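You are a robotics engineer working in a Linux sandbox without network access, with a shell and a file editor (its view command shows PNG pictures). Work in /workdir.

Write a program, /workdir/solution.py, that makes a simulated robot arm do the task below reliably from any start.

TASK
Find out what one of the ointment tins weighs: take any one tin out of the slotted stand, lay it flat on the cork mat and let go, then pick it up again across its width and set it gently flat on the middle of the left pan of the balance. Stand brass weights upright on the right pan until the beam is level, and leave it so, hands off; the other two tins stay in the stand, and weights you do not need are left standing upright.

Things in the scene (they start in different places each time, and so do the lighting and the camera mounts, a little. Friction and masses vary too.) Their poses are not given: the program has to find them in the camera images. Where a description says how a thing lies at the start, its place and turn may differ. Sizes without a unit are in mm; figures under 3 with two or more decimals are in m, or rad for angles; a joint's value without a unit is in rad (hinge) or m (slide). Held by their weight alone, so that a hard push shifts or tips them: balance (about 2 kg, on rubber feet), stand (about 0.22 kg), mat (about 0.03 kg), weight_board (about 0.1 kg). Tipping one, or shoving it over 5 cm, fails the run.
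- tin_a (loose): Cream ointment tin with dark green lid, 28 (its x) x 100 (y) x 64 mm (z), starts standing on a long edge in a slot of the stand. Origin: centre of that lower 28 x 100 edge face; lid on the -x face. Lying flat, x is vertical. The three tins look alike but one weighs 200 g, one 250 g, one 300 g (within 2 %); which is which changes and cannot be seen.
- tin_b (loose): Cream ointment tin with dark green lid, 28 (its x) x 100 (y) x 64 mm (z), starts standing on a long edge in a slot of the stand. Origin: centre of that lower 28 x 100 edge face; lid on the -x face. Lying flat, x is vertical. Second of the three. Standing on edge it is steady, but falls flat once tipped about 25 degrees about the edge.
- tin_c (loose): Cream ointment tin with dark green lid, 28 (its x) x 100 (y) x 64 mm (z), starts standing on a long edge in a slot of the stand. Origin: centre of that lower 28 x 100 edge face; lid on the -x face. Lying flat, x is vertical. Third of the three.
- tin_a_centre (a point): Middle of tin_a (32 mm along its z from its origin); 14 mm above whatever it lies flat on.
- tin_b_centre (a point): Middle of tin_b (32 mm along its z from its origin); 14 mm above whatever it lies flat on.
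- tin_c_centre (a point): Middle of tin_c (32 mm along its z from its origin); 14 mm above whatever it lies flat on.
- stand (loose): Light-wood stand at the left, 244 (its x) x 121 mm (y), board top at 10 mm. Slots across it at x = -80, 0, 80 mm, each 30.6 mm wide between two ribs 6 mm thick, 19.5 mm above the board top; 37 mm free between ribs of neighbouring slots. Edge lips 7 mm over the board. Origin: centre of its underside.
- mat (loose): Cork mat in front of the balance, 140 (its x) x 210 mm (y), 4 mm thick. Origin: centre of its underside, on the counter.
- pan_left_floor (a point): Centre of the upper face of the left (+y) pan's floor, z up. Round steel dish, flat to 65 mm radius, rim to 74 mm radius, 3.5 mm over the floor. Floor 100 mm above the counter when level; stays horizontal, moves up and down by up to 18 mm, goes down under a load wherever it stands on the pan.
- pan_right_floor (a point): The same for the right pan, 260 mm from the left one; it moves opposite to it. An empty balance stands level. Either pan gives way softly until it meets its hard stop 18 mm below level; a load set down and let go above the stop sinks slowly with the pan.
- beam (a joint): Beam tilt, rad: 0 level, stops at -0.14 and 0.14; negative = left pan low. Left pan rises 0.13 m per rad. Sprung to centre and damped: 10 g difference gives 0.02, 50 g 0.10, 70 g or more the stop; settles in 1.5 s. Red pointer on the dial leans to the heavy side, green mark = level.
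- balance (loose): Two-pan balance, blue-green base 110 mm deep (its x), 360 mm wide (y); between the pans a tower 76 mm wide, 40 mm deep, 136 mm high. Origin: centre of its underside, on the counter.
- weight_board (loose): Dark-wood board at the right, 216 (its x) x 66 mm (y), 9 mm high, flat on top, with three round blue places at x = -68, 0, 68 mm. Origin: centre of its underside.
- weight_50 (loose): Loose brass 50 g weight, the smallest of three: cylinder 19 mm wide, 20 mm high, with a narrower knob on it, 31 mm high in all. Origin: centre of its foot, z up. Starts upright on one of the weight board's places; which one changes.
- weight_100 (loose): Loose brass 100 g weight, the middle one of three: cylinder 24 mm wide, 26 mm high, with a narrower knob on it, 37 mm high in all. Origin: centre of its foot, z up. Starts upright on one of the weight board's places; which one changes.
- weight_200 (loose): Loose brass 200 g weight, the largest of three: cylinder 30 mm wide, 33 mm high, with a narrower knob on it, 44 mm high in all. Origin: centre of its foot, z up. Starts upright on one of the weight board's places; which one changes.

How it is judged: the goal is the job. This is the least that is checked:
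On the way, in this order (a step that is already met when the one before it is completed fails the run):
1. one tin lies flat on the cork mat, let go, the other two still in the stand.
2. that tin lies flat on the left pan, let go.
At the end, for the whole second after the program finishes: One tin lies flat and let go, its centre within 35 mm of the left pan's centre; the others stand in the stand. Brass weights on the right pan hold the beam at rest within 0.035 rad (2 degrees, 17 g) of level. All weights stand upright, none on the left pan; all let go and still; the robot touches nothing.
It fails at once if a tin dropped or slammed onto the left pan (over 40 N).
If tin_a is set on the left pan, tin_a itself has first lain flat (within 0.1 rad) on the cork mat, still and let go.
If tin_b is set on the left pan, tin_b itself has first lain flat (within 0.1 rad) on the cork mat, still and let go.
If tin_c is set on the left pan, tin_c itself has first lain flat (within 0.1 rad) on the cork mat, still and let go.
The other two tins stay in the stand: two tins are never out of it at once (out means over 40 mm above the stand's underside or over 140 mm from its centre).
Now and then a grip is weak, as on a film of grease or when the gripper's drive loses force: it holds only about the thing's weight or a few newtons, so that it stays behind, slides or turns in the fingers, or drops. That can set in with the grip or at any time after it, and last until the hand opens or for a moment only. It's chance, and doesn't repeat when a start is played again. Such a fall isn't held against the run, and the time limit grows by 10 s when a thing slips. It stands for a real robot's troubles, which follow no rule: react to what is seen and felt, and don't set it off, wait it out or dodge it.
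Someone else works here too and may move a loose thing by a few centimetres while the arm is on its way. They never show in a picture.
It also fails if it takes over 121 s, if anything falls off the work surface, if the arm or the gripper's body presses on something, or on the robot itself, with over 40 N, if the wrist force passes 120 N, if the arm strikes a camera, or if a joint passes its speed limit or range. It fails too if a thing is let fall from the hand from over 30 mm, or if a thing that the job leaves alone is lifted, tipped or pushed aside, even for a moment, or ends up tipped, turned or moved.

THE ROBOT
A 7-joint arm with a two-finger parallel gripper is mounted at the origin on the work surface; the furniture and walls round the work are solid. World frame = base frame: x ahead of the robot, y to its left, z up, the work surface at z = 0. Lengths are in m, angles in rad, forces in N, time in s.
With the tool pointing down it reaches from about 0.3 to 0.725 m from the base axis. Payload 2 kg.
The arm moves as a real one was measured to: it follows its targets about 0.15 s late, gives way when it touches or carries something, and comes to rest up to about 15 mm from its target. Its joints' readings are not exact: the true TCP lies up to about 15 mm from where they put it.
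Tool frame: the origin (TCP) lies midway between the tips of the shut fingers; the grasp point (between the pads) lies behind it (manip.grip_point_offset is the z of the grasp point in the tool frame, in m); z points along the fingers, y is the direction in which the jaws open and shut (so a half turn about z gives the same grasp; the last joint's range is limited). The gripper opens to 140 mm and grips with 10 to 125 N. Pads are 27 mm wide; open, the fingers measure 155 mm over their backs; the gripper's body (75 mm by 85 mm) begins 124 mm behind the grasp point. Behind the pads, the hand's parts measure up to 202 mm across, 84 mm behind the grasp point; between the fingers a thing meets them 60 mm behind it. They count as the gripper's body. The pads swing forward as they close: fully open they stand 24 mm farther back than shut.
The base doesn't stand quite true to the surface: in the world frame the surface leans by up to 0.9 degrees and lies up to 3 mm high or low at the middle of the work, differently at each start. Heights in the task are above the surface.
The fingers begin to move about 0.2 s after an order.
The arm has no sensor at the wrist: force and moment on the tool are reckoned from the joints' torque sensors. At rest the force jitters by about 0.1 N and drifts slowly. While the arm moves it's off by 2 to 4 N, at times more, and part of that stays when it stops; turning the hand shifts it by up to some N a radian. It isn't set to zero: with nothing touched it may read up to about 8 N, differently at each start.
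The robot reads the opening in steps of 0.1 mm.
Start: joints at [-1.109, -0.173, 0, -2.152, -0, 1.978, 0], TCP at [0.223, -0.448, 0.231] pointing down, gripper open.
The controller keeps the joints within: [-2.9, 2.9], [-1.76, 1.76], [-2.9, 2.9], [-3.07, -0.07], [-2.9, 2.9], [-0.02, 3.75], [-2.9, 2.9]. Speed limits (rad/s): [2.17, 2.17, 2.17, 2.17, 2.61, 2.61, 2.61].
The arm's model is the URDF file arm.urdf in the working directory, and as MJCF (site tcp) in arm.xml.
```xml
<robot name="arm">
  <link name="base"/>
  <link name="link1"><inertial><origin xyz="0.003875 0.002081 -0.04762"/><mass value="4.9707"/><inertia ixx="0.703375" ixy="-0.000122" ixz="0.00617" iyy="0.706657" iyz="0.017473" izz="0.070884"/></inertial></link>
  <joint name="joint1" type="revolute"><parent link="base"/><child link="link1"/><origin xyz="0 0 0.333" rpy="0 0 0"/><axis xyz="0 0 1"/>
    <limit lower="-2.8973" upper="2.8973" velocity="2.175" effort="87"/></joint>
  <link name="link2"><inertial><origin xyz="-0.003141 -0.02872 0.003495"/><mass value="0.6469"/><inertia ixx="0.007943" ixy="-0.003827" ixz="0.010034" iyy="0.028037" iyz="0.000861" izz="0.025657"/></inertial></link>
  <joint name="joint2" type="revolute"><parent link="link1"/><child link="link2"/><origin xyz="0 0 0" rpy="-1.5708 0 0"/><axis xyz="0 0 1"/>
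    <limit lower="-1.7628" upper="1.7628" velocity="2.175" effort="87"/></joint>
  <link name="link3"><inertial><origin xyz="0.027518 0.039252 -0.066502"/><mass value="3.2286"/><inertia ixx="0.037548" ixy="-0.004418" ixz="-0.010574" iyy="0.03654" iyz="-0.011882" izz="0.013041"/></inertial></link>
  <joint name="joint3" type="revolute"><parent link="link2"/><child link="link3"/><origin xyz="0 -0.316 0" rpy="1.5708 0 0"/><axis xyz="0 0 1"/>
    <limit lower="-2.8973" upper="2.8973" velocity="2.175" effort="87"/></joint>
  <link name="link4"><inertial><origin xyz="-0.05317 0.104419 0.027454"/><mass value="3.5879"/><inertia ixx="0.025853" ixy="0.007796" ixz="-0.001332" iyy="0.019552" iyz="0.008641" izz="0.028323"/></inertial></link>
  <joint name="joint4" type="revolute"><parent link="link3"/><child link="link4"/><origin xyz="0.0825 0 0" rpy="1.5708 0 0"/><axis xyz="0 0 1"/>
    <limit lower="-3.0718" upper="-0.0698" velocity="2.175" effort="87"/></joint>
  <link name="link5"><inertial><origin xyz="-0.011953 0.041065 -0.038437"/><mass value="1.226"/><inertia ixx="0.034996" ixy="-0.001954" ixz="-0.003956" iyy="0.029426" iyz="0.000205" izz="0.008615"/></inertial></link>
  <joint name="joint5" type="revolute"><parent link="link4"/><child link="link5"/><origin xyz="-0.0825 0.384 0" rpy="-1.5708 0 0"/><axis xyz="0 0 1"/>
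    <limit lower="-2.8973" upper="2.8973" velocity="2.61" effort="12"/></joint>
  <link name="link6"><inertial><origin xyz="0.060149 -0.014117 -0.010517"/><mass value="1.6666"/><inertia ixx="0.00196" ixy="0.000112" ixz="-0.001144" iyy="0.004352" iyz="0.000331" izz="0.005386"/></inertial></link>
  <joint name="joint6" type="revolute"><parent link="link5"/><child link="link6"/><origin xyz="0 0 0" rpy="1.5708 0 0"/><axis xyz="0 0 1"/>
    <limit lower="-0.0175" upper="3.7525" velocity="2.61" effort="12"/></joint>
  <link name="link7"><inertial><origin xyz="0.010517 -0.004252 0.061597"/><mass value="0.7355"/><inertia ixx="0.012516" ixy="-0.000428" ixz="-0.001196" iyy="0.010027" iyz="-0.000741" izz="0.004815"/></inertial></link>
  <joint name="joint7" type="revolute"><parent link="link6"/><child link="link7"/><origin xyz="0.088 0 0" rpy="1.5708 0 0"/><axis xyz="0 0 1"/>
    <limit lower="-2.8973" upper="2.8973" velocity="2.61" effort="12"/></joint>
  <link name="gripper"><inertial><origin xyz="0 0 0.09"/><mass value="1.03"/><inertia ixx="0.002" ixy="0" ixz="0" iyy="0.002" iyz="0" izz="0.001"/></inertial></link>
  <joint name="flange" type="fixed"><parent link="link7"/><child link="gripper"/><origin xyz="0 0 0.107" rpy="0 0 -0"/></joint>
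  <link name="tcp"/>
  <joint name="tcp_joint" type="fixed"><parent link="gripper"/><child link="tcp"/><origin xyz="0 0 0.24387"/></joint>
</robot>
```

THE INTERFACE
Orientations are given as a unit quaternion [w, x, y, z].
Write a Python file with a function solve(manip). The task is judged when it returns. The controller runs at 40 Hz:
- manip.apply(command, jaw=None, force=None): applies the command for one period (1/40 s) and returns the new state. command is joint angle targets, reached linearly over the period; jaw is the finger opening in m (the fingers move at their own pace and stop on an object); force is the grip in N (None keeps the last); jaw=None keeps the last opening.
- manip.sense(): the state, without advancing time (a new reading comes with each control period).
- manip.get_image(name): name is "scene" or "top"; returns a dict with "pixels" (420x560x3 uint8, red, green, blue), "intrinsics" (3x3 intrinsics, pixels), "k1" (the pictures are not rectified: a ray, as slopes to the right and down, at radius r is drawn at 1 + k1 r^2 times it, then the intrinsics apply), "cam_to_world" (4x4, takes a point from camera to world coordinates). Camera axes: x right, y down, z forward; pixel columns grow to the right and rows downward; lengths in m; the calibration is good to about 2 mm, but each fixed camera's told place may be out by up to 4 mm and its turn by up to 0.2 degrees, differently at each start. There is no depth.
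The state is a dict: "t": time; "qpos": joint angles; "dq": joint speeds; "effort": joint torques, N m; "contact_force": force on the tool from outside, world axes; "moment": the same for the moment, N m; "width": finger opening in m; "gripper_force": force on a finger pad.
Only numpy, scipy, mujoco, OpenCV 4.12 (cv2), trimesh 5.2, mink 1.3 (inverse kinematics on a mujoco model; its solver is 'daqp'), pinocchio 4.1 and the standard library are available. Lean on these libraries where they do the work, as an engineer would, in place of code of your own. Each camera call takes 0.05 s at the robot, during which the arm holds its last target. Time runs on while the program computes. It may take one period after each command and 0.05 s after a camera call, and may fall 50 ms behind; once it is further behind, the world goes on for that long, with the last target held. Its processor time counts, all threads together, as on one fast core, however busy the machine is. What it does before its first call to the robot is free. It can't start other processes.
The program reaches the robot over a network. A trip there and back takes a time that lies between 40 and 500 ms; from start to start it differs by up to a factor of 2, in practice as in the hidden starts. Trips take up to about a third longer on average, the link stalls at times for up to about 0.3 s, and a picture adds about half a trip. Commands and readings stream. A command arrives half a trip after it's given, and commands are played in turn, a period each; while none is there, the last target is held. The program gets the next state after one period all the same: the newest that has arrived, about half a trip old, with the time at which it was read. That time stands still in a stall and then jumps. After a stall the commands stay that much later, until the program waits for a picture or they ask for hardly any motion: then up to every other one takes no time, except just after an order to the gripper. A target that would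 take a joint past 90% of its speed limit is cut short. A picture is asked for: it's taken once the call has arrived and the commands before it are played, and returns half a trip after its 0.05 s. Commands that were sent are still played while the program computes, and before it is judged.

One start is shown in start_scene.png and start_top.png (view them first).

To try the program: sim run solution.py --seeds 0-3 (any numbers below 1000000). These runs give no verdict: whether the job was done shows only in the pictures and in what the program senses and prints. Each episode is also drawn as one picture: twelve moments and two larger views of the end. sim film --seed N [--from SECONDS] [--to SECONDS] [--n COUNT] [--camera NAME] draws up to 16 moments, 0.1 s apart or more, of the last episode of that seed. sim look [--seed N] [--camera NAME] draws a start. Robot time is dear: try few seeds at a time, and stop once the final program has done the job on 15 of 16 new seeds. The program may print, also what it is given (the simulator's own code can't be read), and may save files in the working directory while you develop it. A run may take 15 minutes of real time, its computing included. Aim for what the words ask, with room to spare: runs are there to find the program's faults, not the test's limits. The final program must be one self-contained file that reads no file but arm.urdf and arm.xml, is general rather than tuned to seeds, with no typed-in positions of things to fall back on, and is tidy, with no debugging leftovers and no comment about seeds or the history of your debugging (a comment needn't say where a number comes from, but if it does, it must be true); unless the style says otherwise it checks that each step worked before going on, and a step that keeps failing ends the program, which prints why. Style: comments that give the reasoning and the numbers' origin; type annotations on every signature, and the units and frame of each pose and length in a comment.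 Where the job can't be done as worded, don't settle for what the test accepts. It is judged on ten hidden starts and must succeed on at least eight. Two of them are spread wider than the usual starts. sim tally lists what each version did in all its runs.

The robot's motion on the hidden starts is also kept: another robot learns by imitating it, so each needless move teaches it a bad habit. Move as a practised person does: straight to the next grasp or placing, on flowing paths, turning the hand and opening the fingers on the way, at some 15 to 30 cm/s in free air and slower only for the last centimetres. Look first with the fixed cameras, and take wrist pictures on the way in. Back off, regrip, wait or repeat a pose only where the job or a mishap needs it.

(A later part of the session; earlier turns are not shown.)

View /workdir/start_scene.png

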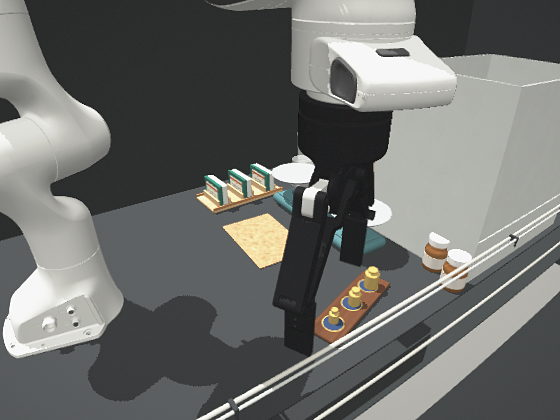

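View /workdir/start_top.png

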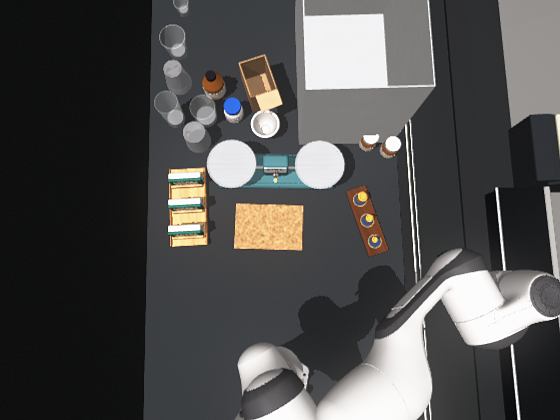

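```bash
cd /workdir; cat > src/20_shapes.py <<'E'
# ======================================================================================
# The things and the hand. Sizes (mm) are the task's unless said otherwise.
# ======================================================================================

TINS = ("near tin", "middle tin", "far tin")
TIN_MASSES = (200, 250, 300)  # g
TIN_HALF = np.array([14, 50, 32]) * MM
# name: grams, diameter (mm), height of the cylinder (mm); the knob adds 11 mm.
WEIGHTS = {"50 g weight": (50, 19, 20), "100 g weight": (100, 24, 26),
           "200 g weight": (200, 30, 33)}
PANS = {"left pan": 1, "right pan": -1}  # side of the balance's y axis
PAN_ARM, PAN_LEVEL = 0.13, 0.100  # m from the middle; m of the floor over the table
BEAM_STOP, BEAM_PER_GRAM = 0.14, 0.002  # rad
SLOTS, PLACES = np.array([-80, 0, 80]) * MM, np.array([-68, 0, 68]) * MM  # along x

# Each shape is in its thing's own frame as the task defines it, except that a tin's origin
# is its centre. Lid, label, knobs, ribs' length and the balance's base: from the pictures.
TIN = join(box((-9, 0, 0), (10, 100, 64), GREEN), box((5, 0, 0), (18, 100, 64), CREAM),
           box((-14, 0, 0), (0.4, 80, 46), LABEL))
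SHAPES = {
    **dict.fromkeys(TINS, TIN),
    **dict.fromkeys(PANS, disc(148, 1.5, 3.5, BRIGHT)),
    **{name: join(disc(diameter, 0, height, BRASS),
                  disc(0.62 * diameter, height, height + 11, BRASS))
       for name, (_, diameter, height) in WEIGHTS.items()},
    "mat": box((0, 0, 2), (140, 210, 4), CORK),
    "board": box((0, 0, 4.5), (216, 66, 9), WOOD),
    "stand": join(box((0, 0, 5), (244, 121, 10), CORK),
                  *(box((0, y, 13.5), (244, 5, 7), CORK) for y in (-58, 58)),
                  *(box((slot / MM + x, 0, 19.75), (6, 84, 19.5))
                    for slot in SLOTS for x in (-18.3, 18.3))),
    "balance": join(box((0, 0, 15), (110, 360, 24), TEAL), box((0, 0, 81), (40, 76, 110)),
                    box((0, 0, 65), (16, 276, 70))),
}
# Where things can rest: name, half sizes of the top and its height (m, owner's frame).
SUPPORTS = {"left pan": (0.07, 0.07, 0.0), "right pan": (0.07, 0.07, 0.0),
            "stand": (0.122, 0.06, 0.010), "board": (0.108, 0.033, 0.009),
            "balance": (0.055, 0.18, 0.027), "mat": (0.07, 0.105, 0.004)}
# The room behind the balance is crowded with things that are not ours; it counts as a wall.
BACKGROUND = box((255, 0, 250), (400, 700, 500))  # balance frame

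# Each finger is a parallelogram of 100 mm links. This lean of the links when shut is the
# one at which the pads stand 24 mm farther back when open to 140 mm.
LINK_SHUT = -2.8 * DEG


def link_vector(width: float) -> Array:
    """The (y, z) run of a finger link in the tool frame (mm) at a finger opening (m)."""
    sine = np.sin(LINK_SHUT) + width / 0.2
    return 100 * np.array([sine, np.sqrt(1 - sine ** 2)])


def setback(width: float) -> float:
    """How far (m) the fingertips stand behind the TCP at a finger opening (m)."""
    return (link_vector(0)[1] - link_vector(width)[1]) * MM


def hand_shape(width: float) -> Shape:
    """Hand and wrist in the tool frame at a finger opening (m). The linkage's sizes were
    fitted to pictures of the hand; the wrist's are rough, taken from the same pictures."""
    run, pad, back = link_vector(width), width / MM / 2, setback(width) / MM
    inner, outer = np.array([12.7, -171.4]), np.array([30.2, -177.7])
    crank = np.arctan2(*run) + 39.7 * DEG
    elbow = outer + 30.2 * np.array([np.sin(crank), np.cos(crank)])
    finger = join(box((0, pad + 3.7, -back - 33), (26.6, 7.4, 65), DARK),
                  box((0, pad + 7, -back - 55), (16, 14, 48), DARK),
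                  link(inner, inner + run, 25, 11.7), link(elbow, outer + run, 24.2, 11.6),
                  replace(link(outer, elbow, 14, 20), paints=np.array([NONE])))
    return join(finger, finger.at(pose(rotation=turn(np.pi * Z))),
                box((0, 0, -173.5), (35, 64, 53), DARK), disc(75, -250, -199.7, DARK),
                disc(90, -420, -250),
                box((45, 0, -270), (90, 62, 36)).at(pose(rotation=turn(45 * DEG * Z))))
E
python - <<'E'
s=open('src/30_vision.py').read()
s=s.replace("np.r_[[0.006] * 7, 1.8","np.r_[[0.005] * 4, [0.014] * 3, 1.8")
s=s.replace("""EDGE_SPREAD = 1.0  # px for one outline point; generous, as neighbours err together
""","""EDGE_SPREAD = 0.7  # px, error of one outline point
VIEW_SPREAD = 0.3  # px, error that all points of an outline share, as shapes are simplified
SEARCH_LIMIT = 130  # px
""")
a=s.index("class Window:");b=s.index("@dataclass\nclass Fit")
s=s[:a]+'''def slide(view: View, rim: Outline, reach: int, blur: float,
          count: int = 1) -> list[tuple[float, Array]]:
    """Slides an outline by up to reach (px) and gives the count best scores and shifts (px).
    blur (px) is the misfit in shape that is forgiven."""
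    total = np.zeros((2 * reach + 1,) * 2, np.float32)
    corners = np.rint(rim.pixels).astype(int) + SEARCH_LIMIT - reach
    for (u, v), normal, paint in zip(corners.tolist(), rim.normals.tolist(), rim.paints):
        for part, weight in zip(view.edge_maps(paint), normal):
            total = cv2.scaleAdd(part[v:v + len(total), u:u + len(total)], -weight, total)
    total = cv2.GaussianBlur(total, (0, 0), blur) / max(len(corners), 1)
    peaks = []
    for _ in range(count):
        _, best, _, place = cv2.minMaxLoc(total)
        peaks.append((best, np.array(place, float) - reach))
        cv2.circle(total, place, 4, -1.0, -1)
    return peaks


'''+s[b:]
s=s.replace("""        self.slopes: dict[int, Array] = {}
""","""        self.slopes: dict[int, Array] = {}
        self.maps: dict[int, Sequence[Array]] = {}
""")
s=s.replace("""        return self.slopes[paint]

""","""        return self.slopes[paint]

    def edge_maps(self, paint: int) -> Sequence[Array]:
        \"\"\"The two parts of a paint's edge clarity, padded so that outlines can be slid.\"\"\"
        if paint not in self.maps:
            self.maps[paint] = [cv2.copyMakeBorder(part, *[SEARCH_LIMIT] * 4, cv2.BORDER_CONSTANT)
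                                for part in cv2.split(clarity(self.slope(paint)))]
        return self.maps[paint]

""")
a=s.index("def fit(")
s=s[:a]+'''def fit(views: Sequence[View], model: Model, start: Array, covariance: Array,
        others: Shape | None, search: int = 0) -> Fit:
    """Robust Gauss-Newton fit of a model's values to the edges in the pictures, with a
    Gaussian prior about start. With search (px), the first round slides the outline."""
    values, count, tiny = np.array(start, float), len(start), 1e-5
    prior = block_diag(np.linalg.inv(covariance), np.eye(2 * len(views)) / VIEW_SPREAD ** 2)
    for reach in ([search] if search else []) + [2.0, 1.2, 0.8]:
        variants = [model(values + step) for step in np.eye(count + 1)[:, 1:] * tiny]
        rows, gaps, weights, shares = [], [], [], []
        for index, view in enumerate(views):
            cameras = [view.camera(calibration) for calibration, _ in variants]
            rim = outline(view, cameras[0], variants[0][1], others)
            if rim.share < 0.15:
                continue
            moved = np.array([view.project(camera, rim.points(shape))
                              for camera, (_, shape) in zip(cameras, variants)])
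            rows.append(np.c_[np.einsum("pki,ki->kp", moved[1:] - moved[0], rim.normals) / tiny,
                              np.kron(np.eye(len(views))[index], rim.normals)])
            if reach == search:
                gap = rim.normals @ slide(view, rim, search, 1.2)[0][1]
                clear = np.full(len(gap), 0.02)
            else:
                gap, clear = edges(view, rim, reach)
            gaps.append(gap)
            weights.append(clear)
            shares.append(rim.share)
        if not rows:
            return Fit(np.array(start, float), covariance, 0.0, 0.0)
        rows, gaps, weights = map(np.concatenate, (rows, gaps, weights))
        step, pull = np.zeros(len(prior)), prior[:, :count] @ (start - values)
        for _ in range(3):
            trust = weights / (1 + ((gaps - rows @ step) / reach) ** 2) ** 2
            weighted = rows.T * trust / EDGE_SPREAD ** 2
            information = weighted @ rows + prior
            step = np.linalg.solve(information, weighted @ gaps + pull)
        values += step[:count]
    score = np.mean(weights * np.exp(-0.5 * ((gaps - rows @ step) / EDGE_SPREAD) ** 2))
    return Fit(values, np.linalg.inv(information)[:count, :count], float(score), max(shares))
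'''
open('src/30_vision.py','w').write(s)
s=open('src/10_geometry.py').read()
s=s.replace("[-.4, 0, .7], [0, .8, -.8],","[-.4, 0, .7], [-.5, 1.4, -.9],")
open('src/10_geometry.py','w').write(s)
E
cat > src/40_arm.py <<'E'
# ======================================================================================
# The arm
# ======================================================================================

PERIOD = 1 / 40  # s
# The arm acts like springs to its target, one in each joint and one at the flange, with
# dry friction in the joints. These values reproduce its logged motion to about 2 mm at rest.
JOINT_SPRING = 0.95 * np.diag([40.0, 30, 50, 25, 35, 25, 10])  # N m / rad
JOINT_DAMPER = np.diag([4.0, 6, 5, 5, 3, 2, 1])  # N m s / rad
FLANGE_SPRING = np.diag([730.0] * 3 + [15.0] * 3)  # N / m, N m / rad
FLANGE_DAMPER = np.diag([37.0] * 3 + [2.0] * 3)  # N s / m, N m s / rad
FRICTION = np.array([0.77, 0.92, 0.67, 0.89, 0.71, 0.88, 0.46])  # N m
TORQUE_BIAS = np.array([0, -1.07, 0, 0.96, 0, 0, 0.06])  # N m
FRICTION_TRAVEL = 0.003  # rad of a joint over which its friction is taken to reverse

POSTURE = np.array([0, 0.2, 0, -2.1, 0, 2.2, 0])  # rad; elbow up, settles the spare joint
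JOINT_SPEED = 0.65 * np.array([2.17] * 4 + [2.61] * 3)  # rad/s, well inside the limits
FREE_SPEED, NEAR_SPEED = 0.28, 0.05  # m/s in free air, and on meeting or leaving a thing
ACCELERATION = 0.7  # m/s^2
TURN_LEVER = 0.2  # m; a radian of turning takes as long as this much travel
FORCE_LIMIT = 25.0  # N of change during a move that means a collision (limit: 40 N)


class Mishap(Exception):
    """A step went wrong in a way that a new look and another try may mend."""


def tool_pose(aim: Array) -> Array:
    """Tool pose for an aim: x, y, z of the TCP (m, table frame), yaw and tilt (rad).
    The jaws always open along a level line, along y at zero yaw. At zero tilt the fingers
    point down; a positive tilt swings them towards the yaw's heading."""
    return pose(aim[:3], turn(aim[3] * Z) @ turn(-aim[4] * Y) @ np.diag([1.0, -1.0, -1.0]))


def raised(aim: Array, height: float) -> Array:
    """The aim moved up by height (m)."""
    return aim + height * np.eye(5)[2]


class Kinematics:
    """The arm's model. Joint angles are in rad; poses and points in the base frame, m."""

    def __init__(self) -> None:
        self.model = mujoco.MjModel.from_xml_path("arm.xml")
        self.data = mujoco.MjData(self.model)
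        self.configuration = mink.Configuration(self.model)
        self.target = mink.FrameTask("tcp", "site", 1.0, 0.5, lm_damping=1e-4)
        self.posture = mink.PostureTask(self.model, 2e-3 * np.array([1, 1, 3, 1, 1, 1, 0.3]))
        self.posture.set_target(POSTURE)
        self.limits = [mink.ConfigurationLimit(self.model, min_distance_from_limits=0.08)]

    def forward(self, joints: Array) -> Array:
        """Pose of the tool."""
        self.data.qpos[:] = joints
        mujoco.mj_kinematics(self.model, self.data)
        return pose(self.data.site("tcp").xpos, self.data.site("tcp").xmat.reshape(3, 3))

    def inverse(self, tools: Iterable[Array], joints: Array, rounds: int = 1) -> Array:
        """Joint angles for each of a run of tool poses, going on from joints."""
        self.configuration.update(joints)
        solutions = []
        for tool in tools:
            self.target.set_target(mink.SE3.from_matrix(tool))
            for _ in range(rounds):
                speed = mink.solve_ik(self.configuration, [self.target, self.posture], 1.0,
                                      "daqp", damping=1e-4, limits=self.limits)
                self.configuration.integrate_inplace(speed, 1.0)
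            solutions.append(self.configuration.q.copy())
        return np.array(solutions)

    def links(self, joints: Array) -> Shape:
        """Rough cylinders round upper arm, forearm and wrist: what the arm hides."""
        self.forward(joints)
        parts = []
        for first, last, diameter in (("link2", "link3", 150), ("link3", "link4", 150),
                                      ("link4", "link5", 140), ("link5", "link7", 110)):
            start, end = self.data.body(first).xpos, self.data.body(last).xpos
            rotation = Rotation.align_vectors(end - start, Z)[0].as_matrix()
            length = np.linalg.norm(end - start) / MM
            parts.append(disc(diameter, -50, length + 50).at(pose(start, rotation)))
        return join(*parts)

    def lead(self, joints: Array, speed: Array, acceleration: Array, torque: Array,
             load: float) -> Array:
        """How far (rad) the target must lead the joints for the arm's springs to drive
        this motion against a further torque (N m) while the hand carries load (N)."""
        model, data = self.model, self.data
        self.forward(joints)
        mujoco.mj_comPos(model, data)
        mujoco.mj_makeM(model, data)
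        flange, tip, inertia = np.zeros((6, 7)), np.zeros((3, 7)), np.zeros(7)
        mujoco.mj_jacBody(model, data, flange[:3], flange[3:], model.body("gripper").id)
        mujoco.mj_jacSite(model, data, tip, None, model.site("tcp").id)
        mujoco.mj_mulM(model, data, inertia, acceleration)
        drag = (JOINT_DAMPER + flange.T @ FLANGE_DAMPER @ flange) @ speed
        return np.linalg.solve(JOINT_SPRING + flange.T @ FLANGE_SPRING @ flange,
                               inertia + drag + torque + load * tip[2])


def timed(path: Array, gentle_start: bool, gentle_end: bool) -> Array:
    """Aims, one a period, along a finely sampled path of aims (m, rad; table frame)."""
    scaled = path * np.r_[1, 1, 1, TURN_LEVER, TURN_LEVER]
    covered = np.r_[0, np.cumsum(np.linalg.norm(np.diff(scaled, axis=0), axis=1) + 1e-9)]
    along = np.linspace(0, covered[-1], 4 + int(covered[-1] / (2 * MM)))
    scaled = np.array([np.interp(along, covered, column) for column in scaled.T]).T
    bend = np.linalg.norm(np.gradient(np.gradient(scaled, along, axis=0), along, axis=0), axis=1)
    limit = np.minimum(FREE_SPEED ** 2, 1.5 * ACCELERATION / (bend + 1e-6))
    near = 10 * MM
    limit[gentle_start & (along < near / 2) | gentle_end & (along > along[-1] - near)] = (
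        NEAR_SPEED ** 2)
    limit[[0, -1]] = 0
    # The highest speed from which every limit ahead and behind can be met by braking.
    speed = np.sqrt((limit + 2 * ACCELERATION * np.abs(along - along[:, None])).min(axis=1))
    times = np.r_[0, np.cumsum(2 * np.diff(along) / (speed[1:] + speed[:-1]))]
    ticks = np.interp(np.arange(-8, times[-1] / PERIOD + 9) * PERIOD, times, along)
    window = np.hanning(10)[1:-1]  # 0.2 s of smoothing takes the jerks out
    ticks = np.convolve(ticks, window / window.sum(), "valid")
    return np.array([np.interp(ticks, covered, column) for column in path.T]).T


class Arm:
    """Moves the hand in the table frame, allowing for calibration, friction and lag."""

    def __init__(self, manip: Any) -> None:
        self.manip = manip
        self.kinematics = Kinematics()
        self.calibration = np.zeros(len(CALIBRATION_SPREAD))
        self.state = manip.sense()
        self.joints = np.array(self.state["qpos"])  # where the readings are meant to be, rad
        self.command = self.joints.copy()  # the last target sent, rad
        self.sliding = -np.clip(TORQUE_BIAS / FRICTION, -1, 1)  # friction's sign, -1 to 1
        self.opening = float(self.state["width"])  # the last order to the fingers, m
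        self.load = 0.0  # weight in the hand, N
        self.least_width = 0.0  # an opening (m) below this means that the hand has emptied

    def tool(self, joints: Array, calibration: Array | None = None) -> Array:
        """Tool pose (m, table frame) for joint readings (rad)."""
        calibration = self.calibration if calibration is None else calibration
        return base_pose(calibration) @ self.kinematics.forward(joints + calibration[JOINTS])

    def aim(self) -> Array:
        """The aim (m, rad; table frame) at which the hand is meant to be now."""
        tool = self.tool(self.joints)
        yaw = np.arctan2(tool[0, 1], -tool[1, 1])
        rough = self.joints[0] + self.joints[2] - self.joints[6]  # tells whole turns apart
        yaw += 2 * np.pi * np.round((rough - yaw) / (2 * np.pi))
        return np.r_[tool[:3, 3], yaw, np.arctan2(tool[2, 0], -tool[2, 2])]

    def solve(self, aims: Iterable[Array], rounds: int) -> Array:
        """Joint readings (rad) for a run of aims that begins near the present one."""
        to_base, offsets = np.linalg.inv(base_pose(self.calibration)), self.calibration[JOINTS]
        tools = [to_base @ tool_pose(aim) for aim in aims]
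        first = self.kinematics.inverse(tools[:1], self.joints + offsets, 8)[0]
        return self.kinematics.inverse(tools, first, rounds) - offsets

    def can_reach(self, aim: Array) -> bool:
        """Whether the hand gets to the aim (m, rad; table frame) with room in every joint."""
        joints = self.solve(np.linspace(self.aim(), aim, 8), 3)[-1]
        miss = step_between(self.tool(joints), tool_pose(aim))
        room = np.abs(joints[:, None] - self.kinematics.model.jnt_range).min()
        wrist_radius = np.linalg.norm(self.kinematics.data.body("link5").xpos[:2])
        return bool(np.linalg.norm(miss) < 0.004 and room > 0.15 and wrist_radius > 0.22
                    and joints[3] < -0.7)

    def hold(self, duration: float) -> None:
        """Keeps the last target for duration (s)."""
        for _ in range(round(duration / PERIOD)):
            self.state = self.manip.apply(self.command)

    def follow(self, aims: Array, opening: float | None = None, open_after: float = 0.0) -> None:
        """Runs along aims, one a period. The fingers are sent to opening (m) once the hand
        has gone open_after (m). Stops and raises Mishap on a collision or a lost thing."""
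        path = self.solve(aims, 1)
        # A new calibration moves the path's start a little; that step is faded out.
        fade = np.clip(np.arange(len(path)) / min(len(path) - 1, 20), 0, 1)[:, None]
        path += (self.joints - path[0]) * (1 + np.cos(np.pi * fade)) / 2
        haste = max(1.0, (np.abs(np.diff(path, axis=0)) / PERIOD / JOINT_SPEED).max())
        curve = CubicSpline(np.arange(len(path)), path, bc_type="clamped")
        gone = np.linalg.norm(aims[:, :3] - aims[0, :3], axis=1)
        rest_force = np.array(self.state["contact_force"])
        clock, pace, trouble = 0.0, 1 / haste, ""
        while clock < len(path) - 1 and pace > 0:
            clock = min(clock + pace, len(path) - 1)
            if opening is not None and gone[int(clock)] >= open_after:
                self.opening = opening
            rate = pace / PERIOD
            self.drive(curve(clock), curve(clock, 1) * rate,
                       (curve(min(clock + 1, len(path) - 1), 1)
                        - curve(max(clock - 1, 0), 1)) / 2 * rate ** 2)
            if self.state["width"] < self.least_width:
                trouble = "it slipped out of the fingers"
            if np.linalg.norm(self.state["contact_force"] - rest_force) > FORCE_LIMIT:
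                trouble = "the hand ran into something"
            if trouble:
                pace -= 0.125  # brakes along the path within 0.2 s
        self.drive(self.joints, np.zeros(7), np.zeros(7))
        if trouble:
            raise Mishap(trouble)

    def drive(self, joints: Array, speed: Array, acceleration: Array) -> None:
        """Sends the target that puts the joints (rad) where they are meant to be."""
        step = joints - self.joints
        self.sliding += (np.sign(step) - self.sliding) * -np.expm1(-np.abs(step) / FRICTION_TRAVEL)
        self.joints = joints
        self.command = joints + self.kinematics.lead(
            joints, speed, acceleration, FRICTION * self.sliding + TORQUE_BIAS, self.load)
        self.state = self.manip.apply(self.command, jaw=self.opening)

    def order_fingers(self, opening: float, force: float | None = None) -> None:
        """Sends the fingers to an opening (m), gripping with force (N)."""
        self.opening = opening
        self.state = self.manip.apply(self.command, jaw=opening, force=force)

    def await_grip(self, open_width: float) -> float:
        """Waits until the fingers have left open_width (m) and stopped; gives the width (m)."""
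        recent: list[tuple[float, float]] = []
        for _ in range(round(3.0 / PERIOD)):
            self.hold(PERIOD)
            now, width = self.state["t"], self.state["width"]
            recent.append((now, width))
            earlier = [old for time, old in recent if time <= now - 0.1]
            if earlier and width < open_width - 4 * MM and abs(earlier[-1] - width) < 0.3 * MM:
                break
        return float(self.state["width"])

    def await_opening(self, width: float) -> None:
        """Waits until the fingers are open to at least width (m)."""
        for _ in range(round(3.0 / PERIOD)):
            if self.state["width"] >= width:
                return
            self.hold(PERIOD)
        raise Failure("the fingers do not open")

    def look(self, *cameras: str) -> list[View]:
        """Pictures with the arm at rest; the state is brought up to their time."""
        self.hold(0.1)
        views = [View(name, self.manip.get_image(name)) for name in cameras]
        self.state = self.manip.sense()
        return views
E
sed -i 's/^from scipy.linalg import block_diag/from scipy.interpolate import CubicSpline\n&/' src/10_geometry.py
cat > src/50_scene.py <<'E'
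# ======================================================================================
# The scene: where everything is believed to be
# ======================================================================================

SEEN = 0.4  # fit score from which a thing counts as seen
IN_VIEW = 0.3  # share of a thing's outline that must be unhidden to judge it
MOVE_REACH = 0.06  # m; how far from its last place a moved thing is looked for
LEVEL_SPREAD = np.diag([0.02, 0.02, 0.2]) ** 2  # loose prior on x, y (m) and yaw (rad)


def slid(frame: Array, values: Array) -> Array:
    """The pose (table frame) slid by x, y (m) and turned about the vertical by yaw (rad)."""
    return nudged(frame, np.r_[values[:2], 0, 0, 0, values[2]])


def pan_offset(pan: str, beam: float) -> Array:
    """Pose of a pan's floor in the balance's frame (m) at a beam tilt (rad)."""
    arm = PANS[pan] * PAN_ARM
    return pose((0, arm * np.cos(beam), PAN_LEVEL + arm * np.sin(beam)))


def balance_shape(beam: float) -> Shape:
    """The whole balance in its own frame at a beam tilt (rad)."""
    return join(SHAPES["balance"], *(SHAPES[pan].at(pan_offset(pan, beam)) for pan in PANS))


def lowest(shape: Shape) -> float:
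    """Least z (m) of a shape."""
    return min(shape.corners(index)[:, 2].min() for index in range(len(shape.frames)))


def resting_poses(name: str) -> list[Array]:
    """The ways a tin or weight can rest on the level z = 0, as poses at the origin (m)."""
    if name in WEIGHTS:
        ways = [(np.eye(3), 1), (turn(90 * DEG * Y), 24)]
    else:
        ways = [(turn(90 * DEG * Y), 12), (turn(-90 * DEG * Y), 12), (np.eye(3), 24),
                (turn(90 * DEG * X), 24)]
    return [pose(-lowest(SHAPES[name].at(pose(rotation=way))) * Z, turn(15 * DEG * k * Z) @ way)
            for way, yaws in ways for k in range(yaws)]


class Scene:
    """Poses of all things in the table frame (m): the base frame, set true to the table."""

    def __init__(self, arm: Arm) -> None:
        self.arm = arm
        self.covariance = np.diag(CALIBRATION_SPREAD ** 2)  # of arm.calibration
        self.poses: dict[str, Array] = {}  # a thing in the hand is not listed
        self.beam = 0.0  # rad
        self.robot = hand_shape(0.0)  # the robot at the last pictures, table frame

    # ---- what is where

    def solids(self, *left_out: str | None) -> Shape:
        """All things but the ones named, in the table frame."""
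        return join(*(SHAPES[name].at(frame) for name, frame in self.poses.items()
                      if name not in left_out))

    def screens(self, *left_out: str) -> Shape:
        """What may hide the named things from a camera."""
        if set(self.poses) <= set(left_out):
            return self.robot
        return join(self.robot, self.solids(*left_out))

    def covers(self, support: str, point: Array) -> bool:
        """Whether a point (m, table frame) lies over or under a support's top."""
        x, y, _ = np.abs(carry(np.linalg.inv(self.poses[support]), point))
        half_x, half_y, _ = SUPPORTS[support]
        return bool(np.hypot(x, y) < half_x if support in PANS else x < half_x and y < half_y)

    def top(self, support: str | None) -> float:
        """Height (m) of a support's top over the table; None is the table."""
        return 0.0 if support is None else self.poses[support][2, 3] + SUPPORTS[support][2]

    def support_below(self, point: Array) -> str | None:
        """The highest support under a point (m, table frame); None for the bare table."""
        return next((support for support in SUPPORTS if support in self.poses
                     and self.covers(support, point) and self.top(support) < point[2] + 0.015),
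                    None)

    def support_of(self, name: str) -> str | None:
        """What a tin or weight rests on."""
        return self.support_below(self.poses[name][:3, 3])

    def riders(self, support: str) -> list[str]:
        """The tins and weights that rest on a support."""
        return [name for name in (*TINS, *WEIGHTS)
                if name in self.poses and self.support_of(name) == support]

    def put(self, name: str, frame: Array) -> None:
        """Notes a thing's new pose (m, table frame); what rests on it goes along."""
        if name in SUPPORTS and name in self.poses:
            change = frame @ np.linalg.inv(self.poses[name])
            for rider in self.riders(name):
                self.poses[rider] = change @ self.poses[rider]
        self.poses[name] = frame

    def put_balance(self, frame: Array, beam: float) -> None:
        """Notes the balance's pose (m, table frame) and its beam's tilt (rad)."""
        self.beam = beam
        self.put("balance", frame)
        for pan in PANS:
            self.put(pan, frame @ pan_offset(pan, beam))

    # ---- calibration

    def calibrate(self, views: Sequence[View], model: Model, spread: Array,
                  others: Shape | None, search: int) -> Array | None:
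        """Kalman step on the calibration from a model whose further values have the given
        prior covariance. Gives those values, or None if the fit is poor or far-fetched."""
        count = len(self.covariance)
        start = np.r_[self.arm.calibration, np.zeros(len(spread))]
        result = fit(views, model, start, block_diag(self.covariance, spread), others, search)
        change = (result.values - start)[:count]
        if result.score < SEEN or change @ np.linalg.solve(self.covariance, change) > 30:
            return None
        self.arm.calibration = result.values[:count]
        self.covariance = result.covariance[:count, :count]
        return result.values[count:]

    def sight_hand(self, views: Sequence[View], held: Shape | None = None,
                   search: int = 7) -> None:
        """Compares the hand in the pictures with the joints' readings. held is what the
        hand holds, in the tool frame."""
        arm, count = self.arm, len(self.covariance)
        joints, hand = arm.state["qpos"], hand_shape(arm.state["width"])
        self.place_robot()
        others = [self.solids(), arm.kinematics.links(joints)]
        others += [] if held is None else [held.at(arm.tool(joints))]

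        def model(values: Array) -> tuple[Array, Shape]:
            tool = shifted(arm.tool(joints, values[:count]), values[count:])
            return values[:count], hand.at(tool)

        # Fixed joint offsets were found to explain the hand's place to within about 1 mm.
        self.calibrate(views, model, np.eye(3) * (0.7 * MM) ** 2, join(*others), search)
        self.place_robot()

    def place_robot(self) -> None:
        """Notes what the robot hides just now, with a margin for errors."""
        joints = self.arm.state["qpos"]
        hand = hand_shape(self.arm.state["width"]).at(self.arm.tool(joints))
        self.robot = join(hand.grown(2 * MM), self.arm.kinematics.links(joints))

    def align_cameras(self, views: Sequence[View], name: str, shape: Shape) -> None:
        """Makes the two cameras agree about a thing whose height over the table is known."""
        count, frame = len(self.covariance), self.poses[name]

        def model(values: Array) -> tuple[Array, Shape]:
            return values[:count], shape.at(slid(frame, values[count:]))

        left_out = ("balance", *PANS) if name == "balance" else (name,)
        self.calibrate(views, model, LEVEL_SPREAD, self.screens(*left_out), 7)

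    # ---- finding things

    def proposals(self, view: View, shape: Shape, frames: Iterable[Array], reach: float,
                  others: Shape | None, count: int) -> list[Array]:
        """The count likeliest poses (m, table frame) for a shape, from sliding each of the
        given poses level by up to reach (m)."""
        camera, found = view.camera(self.arm.calibration), []
        for frame in frames:
            placed = shape.at(frame)
            rim = outline(view, camera, placed, others)
            if rim.share < IN_VIEW:
                continue
            middle = rim.points(placed).mean(axis=0)
            pixel = view.project(camera, middle[None])[0]
            scale = view.intrinsics[0, 0] / np.linalg.norm(middle - camera[:3, 3])
            span = min(int(reach * scale) + 1, SEARCH_LIMIT)
            for score, shift in slide(view, rim, span, 1.2, count):
                offset = view.on_level(camera, pixel + shift, middle[2])[0] - middle
                if np.linalg.norm(offset) < 1.5 * reach:
                    found.append((score, shifted(frame, offset)))
        return [frame for _, frame in sorted(found, key=lambda item: -item[0])[:count]]

    def settle(self, views: Sequence[View], shape: Shape, frame: Array,
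               others: Shape | None) -> tuple[Fit, Array]:
        """Fine fit of a shape's level place and yaw from a pose near it (m, table frame)."""
        calibration = self.arm.calibration
        result = fit(views, lambda values: (calibration, shape.at(slid(frame, values))),
                     np.zeros(3), LEVEL_SPREAD, others)
        return result, slid(frame, result.values)

    def best_pose(self, views: Sequence[View], name: str, shape: Shape, frames: Iterable[Array],
                  others: Shape) -> tuple[Fit, Array]:
        """The best fitting of several poses (m, table frame); one that another thing of
        the same kind has taken does not count."""
        kind = TINS if name in TINS else WEIGHTS if name in WEIGHTS else ()
        rivals = [self.poses[other] for other in kind if other != name and other in self.poses]
        best = (Fit(np.zeros(3), LEVEL_SPREAD, 0.0, 0.0), np.eye(4))
        for frame in frames:
            result, frame = self.settle(views, shape, frame, others)
            if (result.score > best[0].score and result.share >= IN_VIEW
                    and all(flat_distance(frame, rival) > 0.017 for rival in rivals)):
                best = (result, frame)
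        return best

    def search_near(self, views: Sequence[View], name: str, shape: Shape, others: Shape,
                    reach: float) -> Array | None:
        """A thing's pose (m, table frame) within reach (m) of its last; None if not seen."""
        last = self.poses[name]
        result, frame = self.best_pose(views, name, shape, [last], others)
        if result.score < 0.7 or flat_distance(frame, last) > 4 * MM:
            yaws = [0] if name in WEIGHTS and last[2, 2] > 0.9 else [0, -10, 10, -20, 20]
            turned = [slid(last, np.array([0, 0, yaw * DEG])) for yaw in yaws]
            frames = self.proposals(views[0], shape, turned, reach, others, 2)
            other_result, other_frame = self.best_pose(views, name, shape, frames, others)
            if other_result.score > result.score + 0.05:
                result, frame = other_result, other_frame
        return frame if result.score >= SEEN else None

    def track(self, views: Sequence[View], name: str, reach: float = MOVE_REACH) -> bool:
        """Looks for a thing near its last place, resting as before; tells if it was seen."""
        if name == "balance" or name in PANS:
            return self.track_balance(views)
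        shape, group = SHAPES[name], [name]
        if name == "stand":  # its tins are the clearer part of it
            group += self.riders(name)
            shape = self.solids(*(set(self.poses) - set(group))).at(
                np.linalg.inv(self.poses[name]))
        frame = self.search_near(views, name, shape, self.screens(*group), reach)
        if frame is not None:
            self.put(name, frame)
        return frame is not None

    def track_balance(self, views: Sequence[View]) -> bool:
        """Finds the balance again and reads the beam's tilt from the pans' heights."""
        calibration, others = self.arm.calibration, self.screens("balance", *PANS)

        def attempt(frame: Array, beam: float) -> tuple[float, Array, float]:
            def model(values: Array) -> tuple[Array, Shape]:
                return calibration, balance_shape(beam + values[3]).at(slid(frame, values))

            result = fit(views, model, np.zeros(4), block_diag(LEVEL_SPREAD, 0.05 ** 2), others)
            return result.score, slid(frame, result.values), beam + result.values[3]

        last, tried = self.poses["balance"], []
        # The beam can only stand at these tilts, as all masses are multiples of 50 g.
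        beams = sorted((-BEAM_STOP, -0.1, 0, 0.1, BEAM_STOP), key=lambda b: abs(b - self.beam))
        for beam in beams:
            tried.append(attempt(last, beam))
            if tried[-1][0] > 0.6:
                break
        else:
            turned = [slid(last, np.array([0, 0, yaw * DEG])) for yaw in (0, -5, 5, -10, 10)]
            tried += [attempt(frame, beam) for beam in beams[:3] for frame in self.proposals(
                views[0], balance_shape(beam), turned, MOVE_REACH, others, 1)]
        score, frame, beam = max(tried, key=lambda item: item[0])
        if score >= SEEN:
            self.put_balance(frame, float(beam))
        return score >= SEEN

    def is_hidden(self, views: Sequence[View], name: str) -> bool:
        """Whether too little of a thing's last place is in view to say if it is there."""
        shape, others = SHAPES[name].at(self.poses[name]), self.screens(name)
        return all(outline(view, view.camera(self.arm.calibration), shape, others).share < 0.5
                   for view in views)

    def survey(self, top: View, scene: View) -> None:
        """Finds everything from scratch in the first pictures."""
        self.place_robot()
        # The search spans the arm's reach; the furniture faces the robot, give or take 36 deg.
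        turned = [pose(LEAN_PIVOT, turn(yaw * DEG * Z)) for yaw in range(-36, 37, 6)]
        for name in ("balance", "mat", "stand", "board"):
            shape = balance_shape(0) if name == "balance" else SHAPES[name]
            frames = self.proposals(top, shape, turned, 0.38, None, 3)
            result, frame = self.best_pose([top], name, shape, frames, self.screens())
            if result.score < 0.3:
                raise Failure(f"the {name} is not to be seen")
            if name == "balance":
                self.put_balance(frame, 0.0)
            else:
                self.put(name, frame)
        self.align_cameras([top, scene], "mat", SHAPES["mat"])
        self.align_cameras([top, scene], "board", SHAPES["board"])
        self.find_tins(top, scene)
        self.align_cameras([top, scene], TINS[0], TIN)
        self.find_weights(top, scene)
        self.sight_hand([scene], search=22)  # 15 mm, so near to the camera

    def find_tins(self, top: View, scene: View) -> None:
        """Finds the tin in each slot, with its lid to either side."""
        for name, slot in zip(TINS, SLOTS):
            seat = self.poses["stand"] @ pose((slot, 0, SUPPORTS["stand"][2] + TIN_HALF[2]))
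            others = self.screens()
            frames = self.proposals(top, TIN, [seat, slid(seat, np.pi * Z)], 0.012, others, 1)
            result, frame = self.best_pose([top], name, TIN, frames, others)
            if result.score < 0.3:
                raise Failure(f"the {name} is not to be seen in the stand")
            self.put(name, frame)

    def find_weights(self, top: View, scene: View) -> None:
        """Tries each weight on each place and keeps the order that fits best."""
        others, found = self.screens(), {}
        for index, place in enumerate(PLACES):
            seat = self.poses["board"] @ pose((place, 0, SUPPORTS["board"][2]))
            for name in WEIGHTS:
                frames = self.proposals(top, SHAPES[name], [seat], 0.015, others, 1)
                found[name, index] = self.best_pose([top, scene], name, SHAPES[name], frames,
                                                    others)
        order = max(itertools.permutations(WEIGHTS), key=lambda names: sum(
            found[name, index][0].score for index, name in enumerate(names)))
        for index, name in enumerate(order):
            result, frame = found[name, index]
            if result.score < 0.25:
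                raise Failure(f"the {name} is not to be seen on the board")
            self.put(name, frame)

    def find_anywhere(self, top: View, scene: View, name: str) -> bool:
        """Looks all over the work for a tin or weight that fell, however it came to rest."""
        shape, others, views = SHAPES[name], self.screens(name), [top, scene]
        ways = [shifted(way, LEAN_PIVOT) for way in resting_poses(name)]
        camera, frames = top.camera(self.arm.calibration), []
        for rough in self.proposals(top, shape, ways, 0.38, None, 24):
            # The top camera gives a line of sight; the thing rests where that meets a support.
            pixel = top.project(camera, rough[None, :3, 3])
            for support in (None, *SUPPORTS):
                point = top.on_level(camera, pixel, rough[2, 3] + self.top(support))[0]
                if self.support_below(point) == support:
                    frames.append(pose(point, rough[:3, :3]))
        result, frame = self.best_pose(views, name, shape, frames, others)
        if result.score == 0:
            return False
        # It may also lean on something: set all six degrees of freedom free.
        calibration = self.arm.calibration
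        free = fit(views, lambda values: (calibration, shape.at(nudged(frame, values))),
                   np.zeros(6), np.diag([0.008] * 3 + [0.25] * 3) ** 2, others, search=4)
        if free.score > result.score + 0.1:
            result, frame = free, nudged(frame, free.values)
        if result.score >= SEEN:
            self.poses[name] = frame
        return result.score >= SEEN

    def track_held(self, views: Sequence[View], name: str, grip: Array) -> Array | None:
        """Pose (m, tool frame) of the thing in the hand, which may have slid between the
        pads or turned about the jaw line since it was at grip; None if it is not seen."""
        calibration, tool = self.arm.calibration, self.arm.tool(self.arm.state["qpos"])
        others = self.screens()

        def slipped(values: Array) -> Array:
            return nudged(grip, np.array([values[0], 0, values[1], 0, values[2], 0]))

        def attempt(start: Array, search: int) -> Fit:
            return fit(views, lambda values: (calibration, SHAPES[name].at(tool @ slipped(values))),
                       start, np.diag([0.003, 0.003, 0.1]) ** 2, others, search)

        best = attempt(np.zeros(3), 0)
        if best.score < 0.55:
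            for angle in range(-90, 91, 15):
                result = attempt(np.array([0, 0, angle * DEG]), 8)
                if result.score > best.score + (0.03 if best.values[2] else 0.1):
                    best = result
        return slipped(best.values) if best.score >= 0.3 else None
E
cat > dev/lib.py <<'E'
import glob,os,pickle,time,sys
os.chdir('/workdir')
sys.path.insert(0,'/workdir/dev')
import u
from u import crop,save,plot
exec('\n\n'.join(open(f).read() for f in sorted(glob.glob('/workdir/src/*.py'))))
cv2.setNumThreads(1)
np.set_printoptions(precision=3,suppress=True,linewidth=170)
class Fake:
    def __init__(s,st): s.st=st
    def sense(s): return s.st
def overlay(view,sc,box_,s=5,shapes=None,g=.8):
    x0,y0,x1,y1=box_;im=crop(view.pixels.astype(np.uint8),x0,y0,x1,y1,s,g).copy();cam=view.camera(sc.arm.calibration)
    L=[(SHAPES[n].at(f),sc.screens(n)) for n,f in sc.poses.items()]+[(hand_shape(sc.arm.state['width']).at(sc.arm.tool(sc.arm.state['qpos'])),sc.solids())]+[(x,sc.robot) for x in shapes or []]
    for sh,o in L:
        for p in outline(view,cam,sh,o).pixels: cv2.circle(im,tuple(((p-[x0,y0]+.5)*s).astype(int).tolist()),1,(255,0,255),-1)
    return im
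_fit=fit;FITLOG=[]
def fit(*a,**k):
    r=_fit(*a,**k);FITLOG.append(r);return r
E
cat > dev/t1.py <<'E'
exec(open('/workdir/dev/lib.py').read())
out=[]
S=[pickle.load(open(f,'rb')) for f in sorted(glob.glob('data/p0*'))]
for d in S:
    arm=Arm(Fake(d['s']));sc=Scene(arm);top,scn=View('top',d['top']),View('scene',d['scene']);FITLOG.clear()
    t=time.process_time();sc.survey(top,scn);print('time',time.process_time()-t,[round(f.score,2) for f in FITLOG]);print(arm.calibration*1000)
    for n,f in sc.poses.items(): print('  ',n,f[:3,3],round(np.arctan2(f[1,0],f[0,0])/DEG,1))
    out.append(np.hstack([overlay(top,sc,(150,120,410,280),4),overlay(scn,sc,(180,150,440,350),4)[160:]]))
save('a',np.vstack(out))
E
python dev/t1.py
```

View /workdir/pics/a.png

```text
time 1.3889670589999998 [0.61, 0.54, 0.61, 0.95, 0.95, 0.55, 0.59, 0.39, 0.58, 0.76, 0.59, 0.53, 0.97, 0.7, 0.34, 0.54, 0.55, 0.36, 0.4, 0.73, 0.34, 0.35, 0.42, 0.71, 0.77, 0.34, 0.29, 0.4]
[  0.      0.      0.      0.      0.      0.      0.      0.867  -4.541 -11.836   1.961   0.204  -0.     -0.403  -2.029   0.79   -2.099  -0.214   1.674   0.979  -0.487
   0.142]
   balance [ 0.613 -0.016 -0.   ] 6.3
   left pan [0.598 0.113 0.1  ] 6.3
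   right pan [ 0.627 -0.145  0.1  ] 6.3
   mat [ 0.428  0.063 -0.   ] 2.0
   stand [ 0.477  0.276 -0.   ] -1.2
   board [ 0.504 -0.275 -0.   ] 16.8
   near tin [0.407 0.269 0.042] -179.3
   middle tin [0.48  0.272 0.042] -1.3
   far tin [0.559 0.271 0.042] -1.5
   100 g weight [ 0.446 -0.302  0.009] 16.6
   200 g weight [ 0.51  -0.27   0.009] 15.8
   50 g weight [ 0.577 -0.264  0.009] 14.6
time 0.7293591130000001 [0.78, 0.78, 0.77, 0.95, 0.54, 0.95, 0.57, 0.44, 0.4, 0.77, 0.54, 0.54, 0.96, 0.68, 0.73, 0.69, 0.69, 0.71, 0.42, 0.72, 0.35, 0.34, 0.42, 0.71, 0.67, 0.39, 0.22, 0.73]
[  2.963   5.715   2.412  -1.165  16.539  -1.87  -19.124  -0.423 -10.634  -6.082  -0.408   1.994   0.286   1.23    0.226   0.938  -1.309   0.734   0.236  -1.486   0.185
  -1.276]
   balance [ 0.608 -0.027  0.   ] -7.0
   left pan [0.623 0.102 0.1  ] -7.0
   right pan [ 0.592 -0.156  0.1  ] -7.0
   mat [ 0.411  0.02  -0.   ] 1.1
   stand [ 0.47   0.279 -0.   ] 2.6
   board [ 0.488 -0.332 -0.   ] -1.7
   near tin [0.388 0.278 0.042] 2.5
   middle tin [0.468 0.277 0.042] 2.5
   far tin [0.548 0.283 0.042] 2.2
   100 g weight [ 0.423 -0.327  0.009] -2.3
   200 g weight [ 0.493 -0.332  0.009] -1.9
   50 g weight [ 0.564 -0.327  0.009] -2.6
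```

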